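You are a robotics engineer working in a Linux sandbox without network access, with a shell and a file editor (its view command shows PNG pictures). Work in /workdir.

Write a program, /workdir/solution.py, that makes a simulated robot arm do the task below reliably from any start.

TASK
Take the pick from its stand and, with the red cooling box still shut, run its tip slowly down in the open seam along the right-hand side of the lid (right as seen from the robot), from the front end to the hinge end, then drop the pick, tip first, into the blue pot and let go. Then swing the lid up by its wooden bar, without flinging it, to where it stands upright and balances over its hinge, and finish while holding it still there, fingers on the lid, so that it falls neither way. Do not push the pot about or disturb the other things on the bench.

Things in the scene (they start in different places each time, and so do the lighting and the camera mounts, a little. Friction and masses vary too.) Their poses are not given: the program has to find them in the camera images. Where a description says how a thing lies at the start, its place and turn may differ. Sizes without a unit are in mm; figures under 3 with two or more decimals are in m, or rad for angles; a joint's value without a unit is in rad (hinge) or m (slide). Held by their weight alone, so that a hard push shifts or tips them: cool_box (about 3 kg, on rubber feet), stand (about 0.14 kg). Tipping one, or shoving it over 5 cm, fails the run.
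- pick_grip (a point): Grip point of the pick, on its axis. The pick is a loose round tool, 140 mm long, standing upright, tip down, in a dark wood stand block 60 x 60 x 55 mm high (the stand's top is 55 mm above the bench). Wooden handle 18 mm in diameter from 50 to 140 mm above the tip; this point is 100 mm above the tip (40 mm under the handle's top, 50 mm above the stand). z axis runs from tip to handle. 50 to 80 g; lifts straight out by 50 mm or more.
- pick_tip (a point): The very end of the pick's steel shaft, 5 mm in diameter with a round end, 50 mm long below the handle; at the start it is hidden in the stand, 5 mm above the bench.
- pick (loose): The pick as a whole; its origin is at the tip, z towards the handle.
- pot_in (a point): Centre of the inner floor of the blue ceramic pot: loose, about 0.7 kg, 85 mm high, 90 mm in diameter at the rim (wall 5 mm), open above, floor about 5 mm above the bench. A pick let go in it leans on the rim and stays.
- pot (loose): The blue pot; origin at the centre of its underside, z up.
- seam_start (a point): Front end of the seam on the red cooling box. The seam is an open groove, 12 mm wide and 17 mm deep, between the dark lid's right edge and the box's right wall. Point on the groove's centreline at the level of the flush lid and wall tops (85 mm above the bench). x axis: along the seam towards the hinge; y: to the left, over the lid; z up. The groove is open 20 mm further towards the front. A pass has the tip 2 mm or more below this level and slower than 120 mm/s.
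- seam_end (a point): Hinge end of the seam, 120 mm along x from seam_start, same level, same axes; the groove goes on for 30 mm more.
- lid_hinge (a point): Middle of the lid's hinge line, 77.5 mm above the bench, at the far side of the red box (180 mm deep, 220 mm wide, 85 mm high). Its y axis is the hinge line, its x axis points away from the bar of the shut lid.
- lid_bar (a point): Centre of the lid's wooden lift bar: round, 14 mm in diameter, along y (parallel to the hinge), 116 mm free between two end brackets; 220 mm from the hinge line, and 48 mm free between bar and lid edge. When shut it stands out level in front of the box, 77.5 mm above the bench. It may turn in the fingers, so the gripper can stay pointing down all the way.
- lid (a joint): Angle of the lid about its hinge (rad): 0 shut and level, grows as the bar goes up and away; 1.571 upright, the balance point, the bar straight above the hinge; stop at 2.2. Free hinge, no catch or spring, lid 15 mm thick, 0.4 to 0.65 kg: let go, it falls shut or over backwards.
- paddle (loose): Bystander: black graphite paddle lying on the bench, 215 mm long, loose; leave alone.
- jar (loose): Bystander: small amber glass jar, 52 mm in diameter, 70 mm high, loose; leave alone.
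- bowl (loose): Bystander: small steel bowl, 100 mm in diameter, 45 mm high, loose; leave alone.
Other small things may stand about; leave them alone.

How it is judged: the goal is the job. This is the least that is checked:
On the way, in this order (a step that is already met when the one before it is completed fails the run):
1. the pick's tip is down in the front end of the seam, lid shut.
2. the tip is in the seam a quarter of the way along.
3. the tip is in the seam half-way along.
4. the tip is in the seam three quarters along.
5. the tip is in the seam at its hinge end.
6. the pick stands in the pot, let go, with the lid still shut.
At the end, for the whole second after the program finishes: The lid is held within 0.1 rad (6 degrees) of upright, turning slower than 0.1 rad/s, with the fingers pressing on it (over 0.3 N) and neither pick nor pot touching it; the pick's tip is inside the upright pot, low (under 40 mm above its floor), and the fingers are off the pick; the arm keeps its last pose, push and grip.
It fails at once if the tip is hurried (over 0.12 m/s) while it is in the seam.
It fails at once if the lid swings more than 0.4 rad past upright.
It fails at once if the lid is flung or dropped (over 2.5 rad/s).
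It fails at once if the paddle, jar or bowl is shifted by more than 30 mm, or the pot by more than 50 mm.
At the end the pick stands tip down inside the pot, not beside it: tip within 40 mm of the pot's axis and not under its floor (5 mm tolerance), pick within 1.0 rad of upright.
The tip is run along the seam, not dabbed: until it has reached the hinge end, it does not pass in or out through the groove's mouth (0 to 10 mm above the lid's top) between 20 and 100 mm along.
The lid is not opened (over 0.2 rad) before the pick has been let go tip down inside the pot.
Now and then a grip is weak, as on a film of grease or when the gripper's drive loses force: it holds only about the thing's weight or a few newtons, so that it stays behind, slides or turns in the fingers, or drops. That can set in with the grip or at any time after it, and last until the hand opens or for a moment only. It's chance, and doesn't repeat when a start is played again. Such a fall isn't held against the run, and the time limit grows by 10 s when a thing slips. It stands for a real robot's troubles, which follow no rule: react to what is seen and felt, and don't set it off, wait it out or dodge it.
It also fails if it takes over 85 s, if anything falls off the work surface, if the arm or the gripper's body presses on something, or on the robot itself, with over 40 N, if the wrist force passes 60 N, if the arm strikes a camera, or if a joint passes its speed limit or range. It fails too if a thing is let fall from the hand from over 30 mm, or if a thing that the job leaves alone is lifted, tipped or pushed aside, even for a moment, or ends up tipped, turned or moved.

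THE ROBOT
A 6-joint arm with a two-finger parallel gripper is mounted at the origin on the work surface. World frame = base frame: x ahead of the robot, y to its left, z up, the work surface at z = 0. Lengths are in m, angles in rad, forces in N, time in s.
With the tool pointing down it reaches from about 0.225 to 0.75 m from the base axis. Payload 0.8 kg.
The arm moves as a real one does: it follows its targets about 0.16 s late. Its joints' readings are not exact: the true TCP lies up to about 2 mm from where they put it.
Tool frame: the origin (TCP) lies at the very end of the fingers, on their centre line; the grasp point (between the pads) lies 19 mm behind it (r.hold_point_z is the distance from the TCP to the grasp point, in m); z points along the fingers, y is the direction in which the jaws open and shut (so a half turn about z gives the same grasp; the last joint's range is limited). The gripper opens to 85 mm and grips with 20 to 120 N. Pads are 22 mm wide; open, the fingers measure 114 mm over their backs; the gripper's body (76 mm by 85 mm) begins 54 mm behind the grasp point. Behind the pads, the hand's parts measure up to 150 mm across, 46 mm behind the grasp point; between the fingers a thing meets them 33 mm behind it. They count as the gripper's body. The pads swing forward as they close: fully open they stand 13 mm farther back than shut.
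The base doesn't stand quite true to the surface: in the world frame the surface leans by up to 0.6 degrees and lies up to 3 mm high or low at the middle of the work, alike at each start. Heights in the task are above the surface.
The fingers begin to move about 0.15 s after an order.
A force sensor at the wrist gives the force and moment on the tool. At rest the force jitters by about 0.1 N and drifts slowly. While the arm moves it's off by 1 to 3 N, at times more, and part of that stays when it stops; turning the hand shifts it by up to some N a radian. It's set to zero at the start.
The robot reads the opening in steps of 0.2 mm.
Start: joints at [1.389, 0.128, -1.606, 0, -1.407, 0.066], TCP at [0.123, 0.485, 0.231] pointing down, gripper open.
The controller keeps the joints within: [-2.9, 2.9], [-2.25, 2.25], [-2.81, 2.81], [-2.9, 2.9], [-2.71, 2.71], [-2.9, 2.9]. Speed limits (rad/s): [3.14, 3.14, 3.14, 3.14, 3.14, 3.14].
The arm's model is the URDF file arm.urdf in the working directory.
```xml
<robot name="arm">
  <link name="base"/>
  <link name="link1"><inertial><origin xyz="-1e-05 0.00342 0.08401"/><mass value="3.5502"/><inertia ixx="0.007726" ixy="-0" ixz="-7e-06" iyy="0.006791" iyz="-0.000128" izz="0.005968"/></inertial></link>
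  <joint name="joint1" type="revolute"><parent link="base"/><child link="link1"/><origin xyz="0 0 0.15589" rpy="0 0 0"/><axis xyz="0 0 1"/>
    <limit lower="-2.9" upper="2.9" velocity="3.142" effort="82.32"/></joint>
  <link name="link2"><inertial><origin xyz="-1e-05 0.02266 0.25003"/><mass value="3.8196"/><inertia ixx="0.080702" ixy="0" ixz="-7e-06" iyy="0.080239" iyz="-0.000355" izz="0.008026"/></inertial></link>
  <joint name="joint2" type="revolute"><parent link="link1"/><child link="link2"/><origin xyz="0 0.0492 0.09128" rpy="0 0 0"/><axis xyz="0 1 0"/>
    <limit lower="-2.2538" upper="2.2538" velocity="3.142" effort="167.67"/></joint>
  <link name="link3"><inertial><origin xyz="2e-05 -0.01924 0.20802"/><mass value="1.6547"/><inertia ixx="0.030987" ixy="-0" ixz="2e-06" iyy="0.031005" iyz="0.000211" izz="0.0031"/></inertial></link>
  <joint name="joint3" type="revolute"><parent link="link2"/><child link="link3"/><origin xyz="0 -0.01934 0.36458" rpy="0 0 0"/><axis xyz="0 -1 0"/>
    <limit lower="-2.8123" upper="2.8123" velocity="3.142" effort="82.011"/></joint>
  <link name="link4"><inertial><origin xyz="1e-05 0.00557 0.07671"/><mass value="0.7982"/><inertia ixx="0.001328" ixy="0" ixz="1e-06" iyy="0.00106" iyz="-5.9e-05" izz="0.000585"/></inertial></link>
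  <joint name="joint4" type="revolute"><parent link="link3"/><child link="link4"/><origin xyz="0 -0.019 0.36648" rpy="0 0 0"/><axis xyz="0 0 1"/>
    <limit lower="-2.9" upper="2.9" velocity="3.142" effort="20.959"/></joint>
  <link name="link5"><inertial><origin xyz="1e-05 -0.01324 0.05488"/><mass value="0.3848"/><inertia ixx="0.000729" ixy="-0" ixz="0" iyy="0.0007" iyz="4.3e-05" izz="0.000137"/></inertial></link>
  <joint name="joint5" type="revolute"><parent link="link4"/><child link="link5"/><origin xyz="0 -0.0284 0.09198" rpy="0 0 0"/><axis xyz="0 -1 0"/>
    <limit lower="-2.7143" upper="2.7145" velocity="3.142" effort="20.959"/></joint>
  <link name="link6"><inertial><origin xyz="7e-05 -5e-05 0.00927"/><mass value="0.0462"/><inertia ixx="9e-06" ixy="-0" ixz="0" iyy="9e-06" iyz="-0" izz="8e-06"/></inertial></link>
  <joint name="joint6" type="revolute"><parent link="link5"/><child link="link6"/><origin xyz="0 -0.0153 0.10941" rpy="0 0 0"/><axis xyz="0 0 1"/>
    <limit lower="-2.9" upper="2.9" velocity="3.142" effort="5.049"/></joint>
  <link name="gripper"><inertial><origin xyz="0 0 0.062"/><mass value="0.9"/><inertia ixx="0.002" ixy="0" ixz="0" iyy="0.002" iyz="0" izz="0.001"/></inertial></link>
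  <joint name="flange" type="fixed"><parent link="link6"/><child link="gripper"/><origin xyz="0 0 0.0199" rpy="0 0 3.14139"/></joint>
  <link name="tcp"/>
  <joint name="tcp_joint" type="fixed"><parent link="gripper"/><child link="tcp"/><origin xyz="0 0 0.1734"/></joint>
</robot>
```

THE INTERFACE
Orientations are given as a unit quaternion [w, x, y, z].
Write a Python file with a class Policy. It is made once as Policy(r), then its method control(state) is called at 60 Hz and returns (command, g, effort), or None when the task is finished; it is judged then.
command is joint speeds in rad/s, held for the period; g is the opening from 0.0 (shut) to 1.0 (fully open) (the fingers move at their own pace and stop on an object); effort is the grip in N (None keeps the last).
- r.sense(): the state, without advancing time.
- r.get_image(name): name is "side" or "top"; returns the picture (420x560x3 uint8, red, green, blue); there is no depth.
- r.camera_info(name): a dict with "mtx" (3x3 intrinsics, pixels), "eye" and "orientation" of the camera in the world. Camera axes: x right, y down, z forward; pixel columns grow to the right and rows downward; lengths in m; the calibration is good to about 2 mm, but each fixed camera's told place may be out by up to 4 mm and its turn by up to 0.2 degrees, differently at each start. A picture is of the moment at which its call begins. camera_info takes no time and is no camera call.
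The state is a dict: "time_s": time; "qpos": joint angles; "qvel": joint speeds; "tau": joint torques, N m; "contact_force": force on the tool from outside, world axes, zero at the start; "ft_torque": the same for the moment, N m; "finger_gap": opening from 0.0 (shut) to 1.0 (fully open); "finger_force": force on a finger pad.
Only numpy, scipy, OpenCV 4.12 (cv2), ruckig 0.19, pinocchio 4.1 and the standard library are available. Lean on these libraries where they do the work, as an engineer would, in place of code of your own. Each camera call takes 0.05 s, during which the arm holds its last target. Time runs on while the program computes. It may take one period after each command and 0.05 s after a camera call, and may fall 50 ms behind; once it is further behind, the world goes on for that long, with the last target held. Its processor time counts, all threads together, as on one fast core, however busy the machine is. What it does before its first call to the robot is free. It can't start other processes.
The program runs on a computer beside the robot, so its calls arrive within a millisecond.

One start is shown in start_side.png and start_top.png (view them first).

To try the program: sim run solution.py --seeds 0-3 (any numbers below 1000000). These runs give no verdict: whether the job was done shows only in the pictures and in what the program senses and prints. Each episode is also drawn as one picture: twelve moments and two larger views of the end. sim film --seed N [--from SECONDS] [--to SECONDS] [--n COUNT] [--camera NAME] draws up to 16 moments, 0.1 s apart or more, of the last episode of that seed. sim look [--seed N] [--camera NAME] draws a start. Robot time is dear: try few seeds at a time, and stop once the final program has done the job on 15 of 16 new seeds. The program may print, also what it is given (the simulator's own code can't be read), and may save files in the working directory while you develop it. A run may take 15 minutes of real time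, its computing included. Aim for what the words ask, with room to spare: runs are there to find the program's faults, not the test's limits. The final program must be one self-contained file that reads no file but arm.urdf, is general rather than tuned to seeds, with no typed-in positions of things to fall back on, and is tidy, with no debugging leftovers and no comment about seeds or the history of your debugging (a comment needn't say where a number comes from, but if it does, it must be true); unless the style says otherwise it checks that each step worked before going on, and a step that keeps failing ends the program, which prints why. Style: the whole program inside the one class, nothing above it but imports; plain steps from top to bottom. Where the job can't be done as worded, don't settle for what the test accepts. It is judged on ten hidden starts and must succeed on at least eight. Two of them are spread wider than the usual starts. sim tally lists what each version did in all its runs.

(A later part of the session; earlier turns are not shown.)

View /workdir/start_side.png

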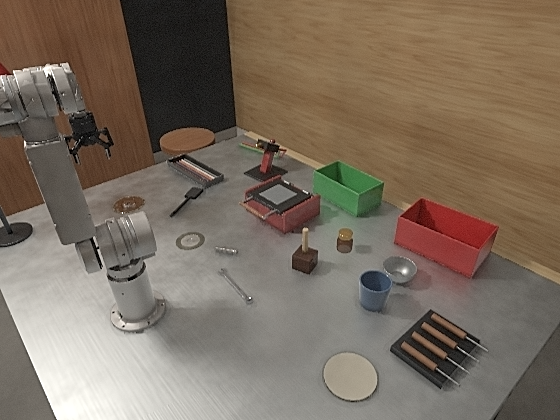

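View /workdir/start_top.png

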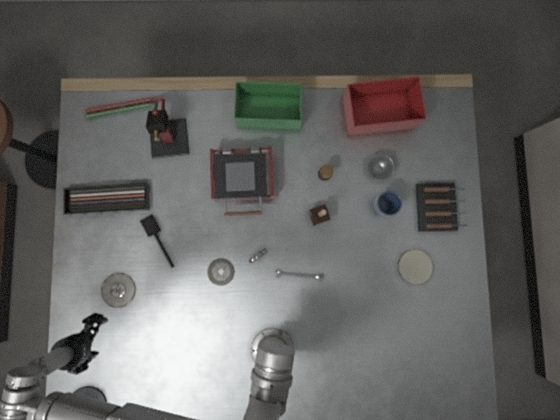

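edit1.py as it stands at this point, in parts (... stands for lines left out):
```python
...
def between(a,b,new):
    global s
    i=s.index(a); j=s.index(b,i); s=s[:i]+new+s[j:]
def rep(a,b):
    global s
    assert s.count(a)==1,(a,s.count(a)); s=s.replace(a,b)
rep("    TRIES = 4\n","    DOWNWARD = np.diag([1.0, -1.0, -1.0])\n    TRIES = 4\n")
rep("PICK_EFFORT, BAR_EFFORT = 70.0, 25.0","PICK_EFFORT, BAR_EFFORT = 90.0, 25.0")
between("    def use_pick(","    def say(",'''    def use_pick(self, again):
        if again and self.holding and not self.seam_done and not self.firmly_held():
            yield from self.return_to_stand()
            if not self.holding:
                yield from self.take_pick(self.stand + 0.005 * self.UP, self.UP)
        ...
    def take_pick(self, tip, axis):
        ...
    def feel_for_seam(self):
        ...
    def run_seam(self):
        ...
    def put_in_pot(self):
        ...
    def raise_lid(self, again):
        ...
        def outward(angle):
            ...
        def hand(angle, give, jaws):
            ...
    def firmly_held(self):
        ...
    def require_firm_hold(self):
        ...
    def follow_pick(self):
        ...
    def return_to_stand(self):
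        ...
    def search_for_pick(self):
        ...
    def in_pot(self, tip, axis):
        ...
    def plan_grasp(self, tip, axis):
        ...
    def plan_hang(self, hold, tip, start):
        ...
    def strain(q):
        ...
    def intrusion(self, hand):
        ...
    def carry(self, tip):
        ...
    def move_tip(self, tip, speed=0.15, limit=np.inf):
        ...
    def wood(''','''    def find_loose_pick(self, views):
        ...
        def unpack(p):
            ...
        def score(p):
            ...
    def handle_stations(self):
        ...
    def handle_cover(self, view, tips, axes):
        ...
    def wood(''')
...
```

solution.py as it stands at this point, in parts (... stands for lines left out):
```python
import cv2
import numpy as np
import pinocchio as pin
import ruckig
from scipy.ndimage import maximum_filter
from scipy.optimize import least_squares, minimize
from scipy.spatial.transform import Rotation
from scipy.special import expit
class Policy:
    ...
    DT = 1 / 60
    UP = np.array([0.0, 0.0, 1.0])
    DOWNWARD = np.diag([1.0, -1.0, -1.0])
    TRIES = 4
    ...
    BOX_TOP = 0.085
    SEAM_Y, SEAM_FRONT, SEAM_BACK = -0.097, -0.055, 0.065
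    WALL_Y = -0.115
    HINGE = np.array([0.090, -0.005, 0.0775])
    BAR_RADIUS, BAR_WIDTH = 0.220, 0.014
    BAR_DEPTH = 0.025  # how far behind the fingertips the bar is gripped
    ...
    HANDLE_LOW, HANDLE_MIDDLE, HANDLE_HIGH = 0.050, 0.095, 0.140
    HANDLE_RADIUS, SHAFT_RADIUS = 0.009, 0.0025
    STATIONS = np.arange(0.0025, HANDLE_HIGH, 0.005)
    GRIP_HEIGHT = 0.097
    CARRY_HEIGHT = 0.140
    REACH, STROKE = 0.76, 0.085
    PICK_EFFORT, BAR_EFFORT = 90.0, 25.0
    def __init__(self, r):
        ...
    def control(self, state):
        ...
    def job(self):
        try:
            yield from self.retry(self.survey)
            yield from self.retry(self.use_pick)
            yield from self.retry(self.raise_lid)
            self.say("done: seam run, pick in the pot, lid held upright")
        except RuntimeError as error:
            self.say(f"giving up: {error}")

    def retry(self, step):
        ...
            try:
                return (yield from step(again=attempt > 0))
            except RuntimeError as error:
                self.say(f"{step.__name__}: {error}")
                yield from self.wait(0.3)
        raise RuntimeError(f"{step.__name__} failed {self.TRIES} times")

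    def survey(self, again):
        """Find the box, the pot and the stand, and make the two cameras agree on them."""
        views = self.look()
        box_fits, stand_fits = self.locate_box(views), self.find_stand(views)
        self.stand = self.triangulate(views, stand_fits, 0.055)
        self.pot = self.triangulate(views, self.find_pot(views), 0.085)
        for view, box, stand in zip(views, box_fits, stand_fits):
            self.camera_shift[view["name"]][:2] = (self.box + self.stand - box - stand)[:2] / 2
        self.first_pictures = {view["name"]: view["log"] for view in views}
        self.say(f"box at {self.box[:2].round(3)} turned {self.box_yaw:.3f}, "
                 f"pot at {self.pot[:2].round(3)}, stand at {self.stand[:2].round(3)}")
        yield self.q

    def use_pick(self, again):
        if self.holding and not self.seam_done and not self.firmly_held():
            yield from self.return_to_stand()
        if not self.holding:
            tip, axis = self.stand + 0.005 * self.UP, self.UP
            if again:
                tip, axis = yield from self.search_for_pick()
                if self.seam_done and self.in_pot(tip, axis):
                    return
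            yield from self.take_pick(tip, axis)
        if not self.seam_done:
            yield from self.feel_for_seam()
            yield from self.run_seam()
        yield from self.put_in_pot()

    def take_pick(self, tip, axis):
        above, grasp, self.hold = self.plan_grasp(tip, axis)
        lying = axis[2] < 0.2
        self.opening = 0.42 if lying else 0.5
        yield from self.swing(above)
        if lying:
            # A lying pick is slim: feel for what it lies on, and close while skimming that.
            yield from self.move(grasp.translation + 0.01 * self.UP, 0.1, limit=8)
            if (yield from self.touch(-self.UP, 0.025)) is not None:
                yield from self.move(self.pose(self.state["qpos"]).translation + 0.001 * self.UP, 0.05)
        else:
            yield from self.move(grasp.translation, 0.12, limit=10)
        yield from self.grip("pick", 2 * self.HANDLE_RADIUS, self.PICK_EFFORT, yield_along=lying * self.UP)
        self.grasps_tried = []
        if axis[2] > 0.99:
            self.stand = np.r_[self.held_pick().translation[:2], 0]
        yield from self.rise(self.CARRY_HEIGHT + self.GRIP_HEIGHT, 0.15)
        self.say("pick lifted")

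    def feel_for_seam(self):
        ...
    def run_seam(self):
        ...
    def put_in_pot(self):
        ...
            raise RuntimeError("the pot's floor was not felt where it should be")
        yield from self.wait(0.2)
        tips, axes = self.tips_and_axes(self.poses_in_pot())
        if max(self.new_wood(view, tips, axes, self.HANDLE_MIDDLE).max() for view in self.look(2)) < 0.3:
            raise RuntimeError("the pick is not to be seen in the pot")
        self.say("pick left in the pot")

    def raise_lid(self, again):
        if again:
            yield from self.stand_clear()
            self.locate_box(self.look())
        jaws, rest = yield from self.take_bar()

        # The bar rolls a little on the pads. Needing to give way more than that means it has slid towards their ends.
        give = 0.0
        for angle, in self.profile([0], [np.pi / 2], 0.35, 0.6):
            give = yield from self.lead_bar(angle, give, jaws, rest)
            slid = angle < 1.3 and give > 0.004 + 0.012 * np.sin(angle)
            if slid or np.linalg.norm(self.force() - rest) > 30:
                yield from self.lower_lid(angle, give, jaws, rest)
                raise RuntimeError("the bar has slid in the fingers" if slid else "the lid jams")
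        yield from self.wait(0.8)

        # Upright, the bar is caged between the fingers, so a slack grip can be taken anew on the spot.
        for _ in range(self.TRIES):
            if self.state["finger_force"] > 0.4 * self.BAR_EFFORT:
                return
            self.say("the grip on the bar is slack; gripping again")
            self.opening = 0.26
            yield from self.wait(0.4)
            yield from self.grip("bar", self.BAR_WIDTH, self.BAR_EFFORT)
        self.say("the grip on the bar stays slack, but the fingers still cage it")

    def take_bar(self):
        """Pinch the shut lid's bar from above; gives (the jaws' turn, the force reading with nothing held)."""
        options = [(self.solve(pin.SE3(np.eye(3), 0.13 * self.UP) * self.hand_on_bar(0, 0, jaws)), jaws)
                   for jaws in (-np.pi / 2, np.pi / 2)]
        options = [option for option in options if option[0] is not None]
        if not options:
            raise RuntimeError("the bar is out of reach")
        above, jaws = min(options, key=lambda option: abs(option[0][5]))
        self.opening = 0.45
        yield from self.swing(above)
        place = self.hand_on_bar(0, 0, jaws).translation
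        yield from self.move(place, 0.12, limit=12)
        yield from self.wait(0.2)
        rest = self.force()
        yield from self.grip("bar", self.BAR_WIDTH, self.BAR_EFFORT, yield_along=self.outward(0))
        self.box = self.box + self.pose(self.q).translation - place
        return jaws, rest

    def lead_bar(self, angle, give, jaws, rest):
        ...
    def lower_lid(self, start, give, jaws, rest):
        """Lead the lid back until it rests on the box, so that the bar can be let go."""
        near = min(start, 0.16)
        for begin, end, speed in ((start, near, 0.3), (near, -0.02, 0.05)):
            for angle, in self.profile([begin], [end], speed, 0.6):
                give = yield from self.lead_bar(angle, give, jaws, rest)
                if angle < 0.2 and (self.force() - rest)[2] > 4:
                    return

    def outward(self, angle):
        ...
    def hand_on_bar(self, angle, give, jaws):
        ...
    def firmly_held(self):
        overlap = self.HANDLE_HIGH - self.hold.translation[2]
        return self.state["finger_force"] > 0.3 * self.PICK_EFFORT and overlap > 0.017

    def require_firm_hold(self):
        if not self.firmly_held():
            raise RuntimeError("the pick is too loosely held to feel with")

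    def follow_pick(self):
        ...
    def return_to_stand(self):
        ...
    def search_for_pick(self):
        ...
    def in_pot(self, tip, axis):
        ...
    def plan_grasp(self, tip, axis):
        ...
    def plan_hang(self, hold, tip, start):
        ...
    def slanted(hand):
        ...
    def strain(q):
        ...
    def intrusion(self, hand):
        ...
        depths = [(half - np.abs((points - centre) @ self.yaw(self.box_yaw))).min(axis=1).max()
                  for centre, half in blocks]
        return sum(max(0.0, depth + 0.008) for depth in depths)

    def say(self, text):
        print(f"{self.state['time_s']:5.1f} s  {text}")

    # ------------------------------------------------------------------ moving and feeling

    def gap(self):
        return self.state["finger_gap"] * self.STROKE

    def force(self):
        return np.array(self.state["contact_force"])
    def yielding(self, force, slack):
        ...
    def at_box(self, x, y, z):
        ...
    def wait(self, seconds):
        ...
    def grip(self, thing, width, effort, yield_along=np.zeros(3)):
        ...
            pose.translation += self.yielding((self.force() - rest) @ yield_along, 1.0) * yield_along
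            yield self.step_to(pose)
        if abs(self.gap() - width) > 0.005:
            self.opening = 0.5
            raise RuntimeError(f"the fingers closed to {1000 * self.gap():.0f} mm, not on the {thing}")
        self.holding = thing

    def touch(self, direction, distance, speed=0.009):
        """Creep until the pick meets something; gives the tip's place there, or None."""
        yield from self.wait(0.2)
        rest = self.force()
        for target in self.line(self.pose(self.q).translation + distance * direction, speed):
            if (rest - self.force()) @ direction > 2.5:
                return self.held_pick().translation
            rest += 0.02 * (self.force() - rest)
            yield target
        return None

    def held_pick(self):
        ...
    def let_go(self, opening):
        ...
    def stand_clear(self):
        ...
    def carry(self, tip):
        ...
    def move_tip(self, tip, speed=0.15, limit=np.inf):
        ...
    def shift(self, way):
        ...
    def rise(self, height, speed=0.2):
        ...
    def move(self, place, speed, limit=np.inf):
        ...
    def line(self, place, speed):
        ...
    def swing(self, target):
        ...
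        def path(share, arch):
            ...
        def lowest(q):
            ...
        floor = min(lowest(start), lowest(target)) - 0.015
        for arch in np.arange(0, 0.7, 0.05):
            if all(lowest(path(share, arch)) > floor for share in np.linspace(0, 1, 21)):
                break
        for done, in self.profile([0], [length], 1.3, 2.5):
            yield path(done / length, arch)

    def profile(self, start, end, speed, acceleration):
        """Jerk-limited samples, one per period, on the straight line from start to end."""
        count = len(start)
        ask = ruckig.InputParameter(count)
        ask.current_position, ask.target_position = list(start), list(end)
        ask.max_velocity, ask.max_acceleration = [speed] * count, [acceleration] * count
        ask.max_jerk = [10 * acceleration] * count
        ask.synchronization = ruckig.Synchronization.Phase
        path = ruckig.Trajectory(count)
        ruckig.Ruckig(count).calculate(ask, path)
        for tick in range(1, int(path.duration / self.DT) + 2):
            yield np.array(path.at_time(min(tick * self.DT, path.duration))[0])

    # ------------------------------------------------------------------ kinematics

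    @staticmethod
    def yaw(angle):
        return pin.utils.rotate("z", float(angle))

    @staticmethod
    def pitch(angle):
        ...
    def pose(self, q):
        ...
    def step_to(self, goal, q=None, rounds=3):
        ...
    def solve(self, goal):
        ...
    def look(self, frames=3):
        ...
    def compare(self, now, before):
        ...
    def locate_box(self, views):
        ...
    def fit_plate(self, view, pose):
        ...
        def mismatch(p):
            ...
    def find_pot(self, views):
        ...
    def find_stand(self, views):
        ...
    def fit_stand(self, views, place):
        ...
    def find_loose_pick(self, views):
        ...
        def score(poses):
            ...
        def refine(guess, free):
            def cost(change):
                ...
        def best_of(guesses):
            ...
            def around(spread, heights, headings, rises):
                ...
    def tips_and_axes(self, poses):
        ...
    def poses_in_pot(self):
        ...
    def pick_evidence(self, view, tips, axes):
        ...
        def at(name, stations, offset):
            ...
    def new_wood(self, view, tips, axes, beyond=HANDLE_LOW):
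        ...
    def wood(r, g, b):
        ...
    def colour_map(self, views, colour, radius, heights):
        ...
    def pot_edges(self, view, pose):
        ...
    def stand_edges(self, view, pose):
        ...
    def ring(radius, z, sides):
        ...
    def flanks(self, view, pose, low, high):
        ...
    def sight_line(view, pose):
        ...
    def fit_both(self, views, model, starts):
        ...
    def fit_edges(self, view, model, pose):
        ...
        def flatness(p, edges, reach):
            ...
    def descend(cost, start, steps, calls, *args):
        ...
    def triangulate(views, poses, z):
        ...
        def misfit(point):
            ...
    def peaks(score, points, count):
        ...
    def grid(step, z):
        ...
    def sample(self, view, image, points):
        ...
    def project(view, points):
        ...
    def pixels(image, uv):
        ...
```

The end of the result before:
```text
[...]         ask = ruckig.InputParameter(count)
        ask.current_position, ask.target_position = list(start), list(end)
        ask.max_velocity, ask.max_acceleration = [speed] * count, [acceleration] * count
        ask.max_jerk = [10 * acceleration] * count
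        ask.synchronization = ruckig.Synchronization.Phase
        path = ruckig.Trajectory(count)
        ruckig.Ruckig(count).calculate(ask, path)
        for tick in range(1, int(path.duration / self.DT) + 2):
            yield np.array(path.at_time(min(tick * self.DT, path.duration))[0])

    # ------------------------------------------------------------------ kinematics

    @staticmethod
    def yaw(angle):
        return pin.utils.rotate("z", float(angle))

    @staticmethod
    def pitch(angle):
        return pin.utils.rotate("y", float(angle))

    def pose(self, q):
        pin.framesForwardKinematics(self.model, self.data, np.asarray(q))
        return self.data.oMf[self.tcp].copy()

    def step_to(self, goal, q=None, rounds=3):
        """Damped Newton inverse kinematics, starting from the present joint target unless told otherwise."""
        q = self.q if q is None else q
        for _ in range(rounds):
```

```bash
cd /workdir; cat > t12.py <<'E'
import pickle,glob,numpy as np,itertools
W={}
for f in glob.glob('data/log_*'):
    L=pickle.load(open(f,'rb'))
    for tag,g in itertools.groupby(L,lambda l:l[0]):
        g=list(g); F=np.array([l[1]['contact_force'] for l in g]); p=np.array([l[2] for l in g])
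        if tag.endswith('touch') and len(g)>45:
            d=p[-1]-p[0]; d/=np.linalg.norm(d); r=F[12].copy(); m=0
            for x in F[12:-25]: m=max(m,(r-x)@d); r+=.02*(x-r)
            W.setdefault(tag,[]).append(m)
        if tag in('put_in.move_t','take_p.move','raise_.take_b','run_se.move_t') and len(g)>45:
            W.setdefault(tag,[]).append(np.linalg.norm(F-F[0],axis=1).max())
for k,v in W.items(): print(k,len(v),np.round(np.sort(v)[-12:],1))
E
python3 t12.py
```

```text
take_p.move 37 [ 2.3  2.3  2.4  2.4  2.5  2.6  2.7  3.1  4.  16.2 16.4 17.5]
feel_f.touch 40 [0.5 0.5 0.5 0.5 0.5 0.5 0.5 0.5 0.6 0.6 0.6 0.6]
run_se.touch 33 [0.4 0.4 0.4 0.4 0.4 0.4 0.5 0.5 0.5 0.6 0.6 0.6]
run_se.move_t 17 [0.9 1.  1.  1.  1.  1.  1.1 1.1 1.1 1.2 1.2 1.3]
put_in.move_t 16 [1.1 1.1 1.2 1.2 1.2 1.3 1.3 1.3 1.4 1.4 1.4 1.5]
put_in.touch 16 [0.4 0.4 0.4 0.5 0.5 0.5 0.5 0.5 0.6 0.6 0.6 0.6]
take_p.touch 8 [0.1 0.3 0.4 0.4 0.4 0.5 0.6 1.4]
raise_.take_b 9 [ 3.1  4.8  6.5  9.4 11.  11.5 13.8 14.4 16.5]
return.touch 1 [0.6]
```

```bash
cd /workdir; cat > edit12.py <<'E'
exec(open('edit1.py').read().split('rep("    TRIES')[0])
rep("TRIES = 4","TRIES = 5")
between("        yield from self.wait(0.8)\n\n        # Upright","    def take_bar(",'''        yield from self.wait(0.8)

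    def hold_lid(self):
        """Upright, the bar is caged between the fingers, so a slack grip can be taken anew on the spot."""
        if self.slack():
            yield from self.loosen(self.BAR_WIDTH)
            yield from self.grip("bar", self.BAR_WIDTH, self.BAR_EFFORT)

''')
rep("            yield from self.retry(self.raise_lid)\n","            yield from self.retry(self.raise_lid)\n            yield from self.hold_lid()\n")
rep('''        self.say("pick lifted")\n''','''        self.say("pick lifted")\n        self.require_firm_hold()\n''')
rep('''return self.state["finger_force"] > 0.3 * self.PICK_EFFORT and overlap > 0.017''','''return not self.slack() and overlap > 0.017''')
rep("the pick is too loosely held to feel with","the pick is too loosely held to work with")
between("    def grip(","    def touch(",'''    def slack(self):
        return self.state["finger_force"] < 0.3 * self.effort

    def grip(self, thing, width, effort, yield_along=np.zeros(3)):
        """Close gently, giving way to any push along yield_along, and check what is held and how firmly."""
        yield from self.wait(0.2)
        rest, pose, self.effort = self.force(), self.pose(self.q), effort
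        for _ in range(self.TRIES):
            closing = np.arange(self.opening, (width - 0.004) / self.STROKE, -0.02 * self.DT / self.STROKE)
            for opening in np.r_[closing, np.zeros(25)]:
                self.opening = opening
                pose.translation += self.yielding((self.force() - rest) @ yield_along, 1.0) * yield_along
                yield self.step_to(pose)
            if abs(self.gap() - width) > 0.005:
                raise RuntimeError(f"the fingers closed to {1000 * self.gap():.0f} mm, not on the {thing}")
            if not self.slack():
                self.holding = thing
                return
            yield from self.loosen(width)
        raise RuntimeError(f"the grip on the {thing} stays slack")

    def loosen(self, width):
        self.say("the grip is slack; gripping again")
        self.opening = (width + 0.012) / self.STROKE
        yield from self.wait(0.5)

''')
rep('''    def use_pick(self, again):
''','''    def use_pick(self, again):
        """Take the pick, run it along the seam and leave it in the pot, going on from wherever things stand."""
''')
rep('''    def raise_lid(self, again):
''','''    def raise_lid(self, again):
        """Lead the bar round the hinge until it stands straight above it."""
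''')
rep('''    def take_pick(self, tip, axis):
''','''    def take_pick(self, tip, axis):
        """Grip the handle of a pick with the given tip and axis, and lift it clear."""
''')
# profile is only ever used for one coordinate
between("    def profile(","    # ------------------------------------------------------------------ kinematics",'''    def profile(self, start, end, speed, acceleration):
        """Jerk-limited values from start to end, one per period."""
        ask = ruckig.InputParameter(1)
        ask.current_position, ask.target_position = [start], [end]
        ask.max_velocity, ask.max_acceleration, ask.max_jerk = [speed], [acceleration], [10 * acceleration]
        path = ruckig.Trajectory(1)
        ruckig.Ruckig(1).calculate(ask, path)
        for tick in range(1, int(path.duration / self.DT) + 2):
            yield path.at_time(min(tick * self.DT, path.duration))[0][0]

''')
import re
s=re.sub(r"for (\w+), in self.profile\(\[([^\]]+)\], \[([^\]]+)\]",r"for \1 in self.profile(\2, \3",s)
i=s.index("    def say("); j=s.index("    # ------------------------------------------------------------------ moving"); say=s[i:j]; s=s[:i]+s[j:]
rep("    def survey(",say+"    def survey(")
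open('solution.py','w').write(s)
E
python3 edit12.py; grep -n "self.profile" solution.py; time sim run solution.py --seeds 200-207
```

```text
225:        for angle in self.profile(0, np.pi / 2, 0.35, 0.6):
267:            for angle in self.profile(begin, end, speed, 0.6):
521:        for done in self.profile(0, length, speed, 1.0):
540:        for done in self.profile(0, length, 1.3, 2.5):
seed 200: ran (45.25 s, 0.8 s of it while the program computed)
  peaks (forces smoothed over 0.04 s; joint_speed as a share of its limit): {'wrist_N': 12.15, 'joint_speed': 0.41}
  printed:
      0.0 s  box at [0.52  0.239] turned -0.162, pot at [ 0.424 -0.211], stand at [ 0.521 -0.315]
      7.5 s  pick lifted
     16.9 s  touch corrects the seam by 2.1 mm up, 2.1 mm left
     25.0 s  seam run; its floor felt 16.6 mm down at the hinge end
     32.8 s  pick left in the pot
     44.0 s  done: seam run, pick in the pot, lid held upright
seed 201: ran (44.86 s, 0.82 s of it while the program computed)
  peaks (forces smoothed over 0.04 s; joint_speed as a share of its limit): {'wrist_N': 13.31, 'joint_speed': 0.41}
  printed:
      0.0 s  box at [0.592 0.163] turned 0.044, pot at [ 0.494 -0.379], stand at [ 0.386 -0.275]
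      7.5 s  pick lifted
     16.5 s  touch corrects the seam by 2.4 mm up, -1.6 mm left
     24.6 s  seam run; its floor felt 16.5 mm down at the hinge end
     32.4 s  pick left in the pot
     43.6 s  done: seam run, pick in the pot, lid held upright
seed 202: ran (44.84 s, 0.79 s of it while the program computed)
  peaks (forces smoothed over 0.04 s; joint_speed as a share of its limit): {'wrist_N': 11.07, 'joint_speed': 0.41}
  printed:
      0.0 s  box at [0.588 0.003] turned 0.094, pot at [ 0.587 -0.202], stand at [ 0.551 -0.429]
      7.6 s  pick lifted
     16.3 s  touch corrects the seam by 1.8 mm up, -2.2 mm left
     24.4 s  seam run; its floor felt 16.5 mm down at the hinge end
     31.7 s  pick left in the pot
     43.5 s  done: seam run, pick in the pot, lid held upright
seed 203: ran (45.12 s, 0.82 s of it while the program computed)
  peaks (forces smoothed over 0.04 s; joint_speed as a share of its limit): {'wrist_N': 13.22, 'joint_speed': 0.41}
  printed:
      0.0 s  box at [ 0.544 -0.016] turned 0.210, pot at [ 0.556 -0.404], stand at [ 0.384 -0.259]
      7.5 s  pick lifted
     16.1 s  touch corrects the seam by 1.4 mm up, -2.1 mm left
     24.2 s  seam run; its floor felt 16.4 mm down at the hinge end
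     31.8 s  pick left in the pot
     43.8 s  done: seam run, pick in the pot, lid held upright
seed 204: ran (44.48 s, 0.89 s of it while the program computed)
  peaks (forces smoothed over 0.04 s; joint_speed as a share of its limit): {'wrist_N': 13.08, 'joint_speed': 0.41}
  printed:
      0.0 s  box at [0.566 0.171] turned -0.142, pot at [ 0.524 -0.344], stand at [ 0.433 -0.112]
      7.3 s  pick lifted
     16.1 s  touch corrects the seam by 1.5 mm up, -0.8 mm left
     24.2 s  seam run; its floor felt 16.6 mm down at the hinge end
     32.0 s  pick left in the pot
     43.2 s  done: seam run, pick in the pot, lid held upright
seed 205: ran (44.61 s, 0.81 s of it while the program computed)
  peaks (forces smoothed over 0.04 s; joint_speed as a share of its limit): {'wrist_N': 14.6, 'joint_speed': 0.41}
  printed:
      0.0 s  box at [ 0.579 -0.033] turned -0.233, pot at [ 0.402 -0.147], stand at [ 0.577 -0.284]
      7.4 s  pick lifted
     16.1 s  touch corrects the seam by 1.0 mm up, -2.3 mm left
     24.2 s  seam run; its floor felt 16.8 mm down at the hinge end
     32.0 s  pick left in the pot
     43.3 s  done: seam run, pick in the pot, lid held upright
seed 206: ran (44.43 s, 0.82 s of it while the program computed)
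  peaks (forces smoothed over 0.04 s; joint_speed as a share of its limit): {'wrist_N': 10.46, 'joint_speed': 0.41}
  printed:
      0.0 s  box at [0.606 0.085] turned -0.093, pot at [ 0.579 -0.16 ], stand at [ 0.518 -0.266]
      7.4 s  pick lifted
     16.4 s  touch corrects the seam by 1.7 mm up, 0.8 mm left
     24.6 s  seam run; its floor felt 16.6 mm down at the hinge end
     31.9 s  pick left in the pot
     43.1 s  done: seam run, pick in the pot, lid held upright
seed 207: ran (43.89 s, 0.74 s of it while the program computed)
  peaks (forces smoothed over 0.04 s; joint_speed as a share of its limit): {'wrist_N': 8.48, 'joint_speed': 0.41}
  printed:
      0.0 s  box at [0.584 0.034] turned 0.040, pot at [ 0.569 -0.251], stand at [ 0.415 -0.14 ]
      7.2 s  pick lifted
     15.9 s  touch corrects the seam by 1.3 mm up, -0.5 mm left
     24.0 s  seam run; its floor felt 16.6 mm down at the hinge end
     31.4 s  pick left in the pot
     42.6 s  done: seam run, pick in the pot, lid held upright
seed 200 drawn, picture: /workdir/pics/film_95_200.png
seed 201 drawn, picture: /workdir/pics/film_95_201.png
seed 202 drawn, picture: /workdir/pics/film_95_202.png
seed 203 drawn, picture: /workdir/pics/film_95_203.png
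seed 204 drawn, picture: /workdir/pics/film_95_204.png
seed 205 drawn, picture: /workdir/pics/film_95_205.png
seed 206 drawn, picture: /workdir/pics/film_95_206.png
seed 207 drawn, picture: /workdir/pics/film_95_207.png
8 run

real	4m32.673s
user	0m0.070s
sys	0m0.008s
```

```bash
cd /workdir; sim run solution.py --seeds 208-215 | grep -v "pick lifted"; python3 - <<'E'
import cv2,glob,numpy as np
F=sorted(glob.glob('/workdir/pics/film_*_2[01][0-9].png'),key=lambda f:f[-7:])
T=[cv2.imread(f)[695:1060,700:1140] for f in F]
cv2.imwrite('/workdir/a.png',np.vstack([np.hstack(T[i:i+4]) for i in range(0,16,4)]))
E
sim tally | tail -8; sim film --seed 205 --from 16 --to 25 --n 12
```

View /workdir/a.png

```text
seed 208: ran (45.38 s, 0.88 s of it while the program computed)
  peaks (forces smoothed over 0.04 s; joint_speed as a share of its limit): {'wrist_N': 11.6, 'joint_speed': 0.41}
  printed:
      0.0 s  box at [0.543 0.262] turned -0.139, pot at [ 0.491 -0.37 ], stand at [ 0.621 -0.335]
     16.7 s  touch corrects the seam by 2.1 mm up, -0.1 mm left
     24.8 s  seam run; its floor felt 16.7 mm down at the hinge end
     32.8 s  pick left in the pot
     44.1 s  done: seam run, pick in the pot, lid held upright
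seed 209: ran (45.23 s, 0.84 s of it while the program computed)
  peaks (forces smoothed over 0.04 s; joint_speed as a share of its limit): {'wrist_N': 12.71, 'joint_speed': 0.41}
  printed:
      0.0 s  box at [0.62  0.153] turned -0.248, pot at [ 0.458 -0.094], stand at [ 0.431 -0.346]
     16.9 s  touch corrects the seam by 2.7 mm up, 1.3 mm left
     25.0 s  seam run; its floor felt 16.8 mm down at the hinge end
     32.8 s  pick left in the pot
     43.9 s  done: seam run, pick in the pot, lid held upright
seed 210: ran (45.26 s, 0.84 s of it while the program computed)
  peaks (forces smoothed over 0.04 s; joint_speed as a share of its limit): {'wrist_N': 12.24, 'joint_speed': 0.41}
  printed:
      0.0 s  box at [0.561 0.244] turned 0.060, pot at [ 0.523 -0.18 ], stand at [ 0.443 -0.431]
     17.2 s  touch corrects the seam by 3.1 mm up, 2.3 mm left
     25.3 s  seam run; its floor felt 16.5 mm down at the hinge end
     33.0 s  pick left in the pot
     44.0 s  done: seam run, pick in the pot, lid held upright
seed 211: ran (44.77 s, 0.83 s of it while the program computed)
  peaks (forces smoothed over 0.04 s; joint_speed as a share of its limit): {'wrist_N': 11.07, 'joint_speed': 0.41}
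  printed:
      0.0 s  box at [0.551 0.175] turned 0.069, pot at [ 0.538 -0.077], stand at [ 0.502 -0.273]
     16.8 s  touch corrects the seam by 2.0 mm up, 2.3 mm left
     24.9 s  seam run; its floor felt 16.6 mm down at the hinge end
     32.3 s  pick left in the pot
     43.5 s  done: seam run, pick in the pot, lid held upright
seed 212: ran (44.75 s, 0.82 s of it while the program computed)
  peaks (forces smoothed over 0.04 s; joint_speed as a share of its limit): {'wrist_N': 9.25, 'joint_speed': 0.41}
  printed:
      0.0 s  box at [0.574 0.061] turned -0.077, pot at [ 0.558 -0.272], stand at [ 0.556 -0.426]
     16.8 s  touch corrects the seam by 2.0 mm up, 0.3 mm left
     24.9 s  seam run; its floor felt 16.7 mm down at the hinge end
     32.4 s  pick left in the pot
     43.5 s  done: seam run, pick in the pot, lid held upright
seed 213: ran (44.73 s, 0.91 s of it while the program computed)
  peaks (forces smoothed over 0.04 s; joint_speed as a share of its limit): {'wrist_N': 12.48, 'joint_speed': 0.41}
  printed:
      0.0 s  box at [0.54  0.238] turned 0.081, pot at [ 0.541 -0.132], stand at [ 0.469 -0.39 ]
     16.8 s  touch corrects the seam by 2.8 mm up, -1.4 mm left
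     24.9 s  seam run; its floor felt 16.5 mm down at the hinge end
     32.4 s  pick left in the pot
     43.4 s  done: seam run, pick in the pot, lid held upright
seed 214: ran (44.08 s, 0.83 s of it while the program computed)
  peaks (forces smoothed over 0.04 s; joint_speed as a share of its limit): {'wrist_N': 10.85, 'joint_speed': 0.41}
  printed:
      0.0 s  box at [0.55  0.096] turned 0.202, pot at [ 0.453 -0.369], stand at [ 0.559 -0.101]
     15.9 s  touch corrects the seam by 0.7 mm up, -0.0 mm left
     24.0 s  seam run; its floor felt 16.5 mm down at the hinge end
     31.8 s  pick left in the pot
     42.8 s  done: seam run, pick in the pot, lid held upright
seed 215: ran (43.47 s, 0.87 s of it while the program computed)
  peaks (forces smoothed over 0.04 s; joint_speed as a share of its limit): {'wrist_N': 12.2, 'joint_speed': 0.41}
  printed:
      0.0 s  box at [0.599 0.044] turned 0.099, pot at [ 0.426 -0.31 ], stand at [ 0.587 -0.364]
     15.2 s  touch corrects the seam by 1.7 mm up, -13.1 mm left
     23.4 s  seam run; its floor felt 16.5 mm down at the hinge end
     31.1 s  pick left in the pot
     42.2 s  done: seam run, pick in the pot, lid held upright
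seed 208 drawn, picture: /workdir/pics/film_103_208.png
seed 209 drawn, picture: /workdir/pics/film_103_209.png
seed 210 drawn, picture: /workdir/pics/film_103_210.png
seed 211 drawn, picture: /workdir/pics/film_103_211.png
seed 212 drawn, picture: /workdir/pics/film_103_212.png
seed 213 drawn, picture: /workdir/pics/film_103_213.png
seed 214 drawn, picture: /workdir/pics/film_103_214.png
seed 215 drawn, picture: /workdir/pics/film_103_215.png
8 run
version 15, ib.py: 1 runs, on seeds 13; peak wrist force 14 N, highest fall 0 mm, largest shift of a thing to be left alone 0 mm
version 16, ib.py: 1 runs, on seeds 15; peak wrist force 11 N, highest fall 0 mm, largest shift of a thing to be left alone 0 mm
version 17, id.py: 1 runs, on seeds 16; peak wrist force 9 N, highest fall 0 mm, largest shift of a thing to be left alone 0 mm
version 18, ic.py: 1 runs, on seeds 10; peak wrist force 19 N, highest fall 236 mm, largest shift of a thing to be left alone 54 mm
version 19, ia.py: 1 runs, on seeds 14; peak wrist force 29 N, highest fall 88 mm, largest shift of a thing to be left alone 36 mm
version 20, ia.py: 1 runs, on seeds 14; peak wrist force 7 N, highest fall 28 mm, largest shift of a thing to be left alone 0 mm
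version 21, ib.py: 1 runs, on seeds 17; peak wrist force 55 N, highest fall 0 mm, largest shift of a thing to be left alone 0 mm
version 22, solution.py as it stands: 16 runs, on seeds 200-215; peak wrist force 15 N, highest fall 0 mm, largest shift of a thing to be left alone 2 mm
picture: /workdir/pics/part_4_205.png
```

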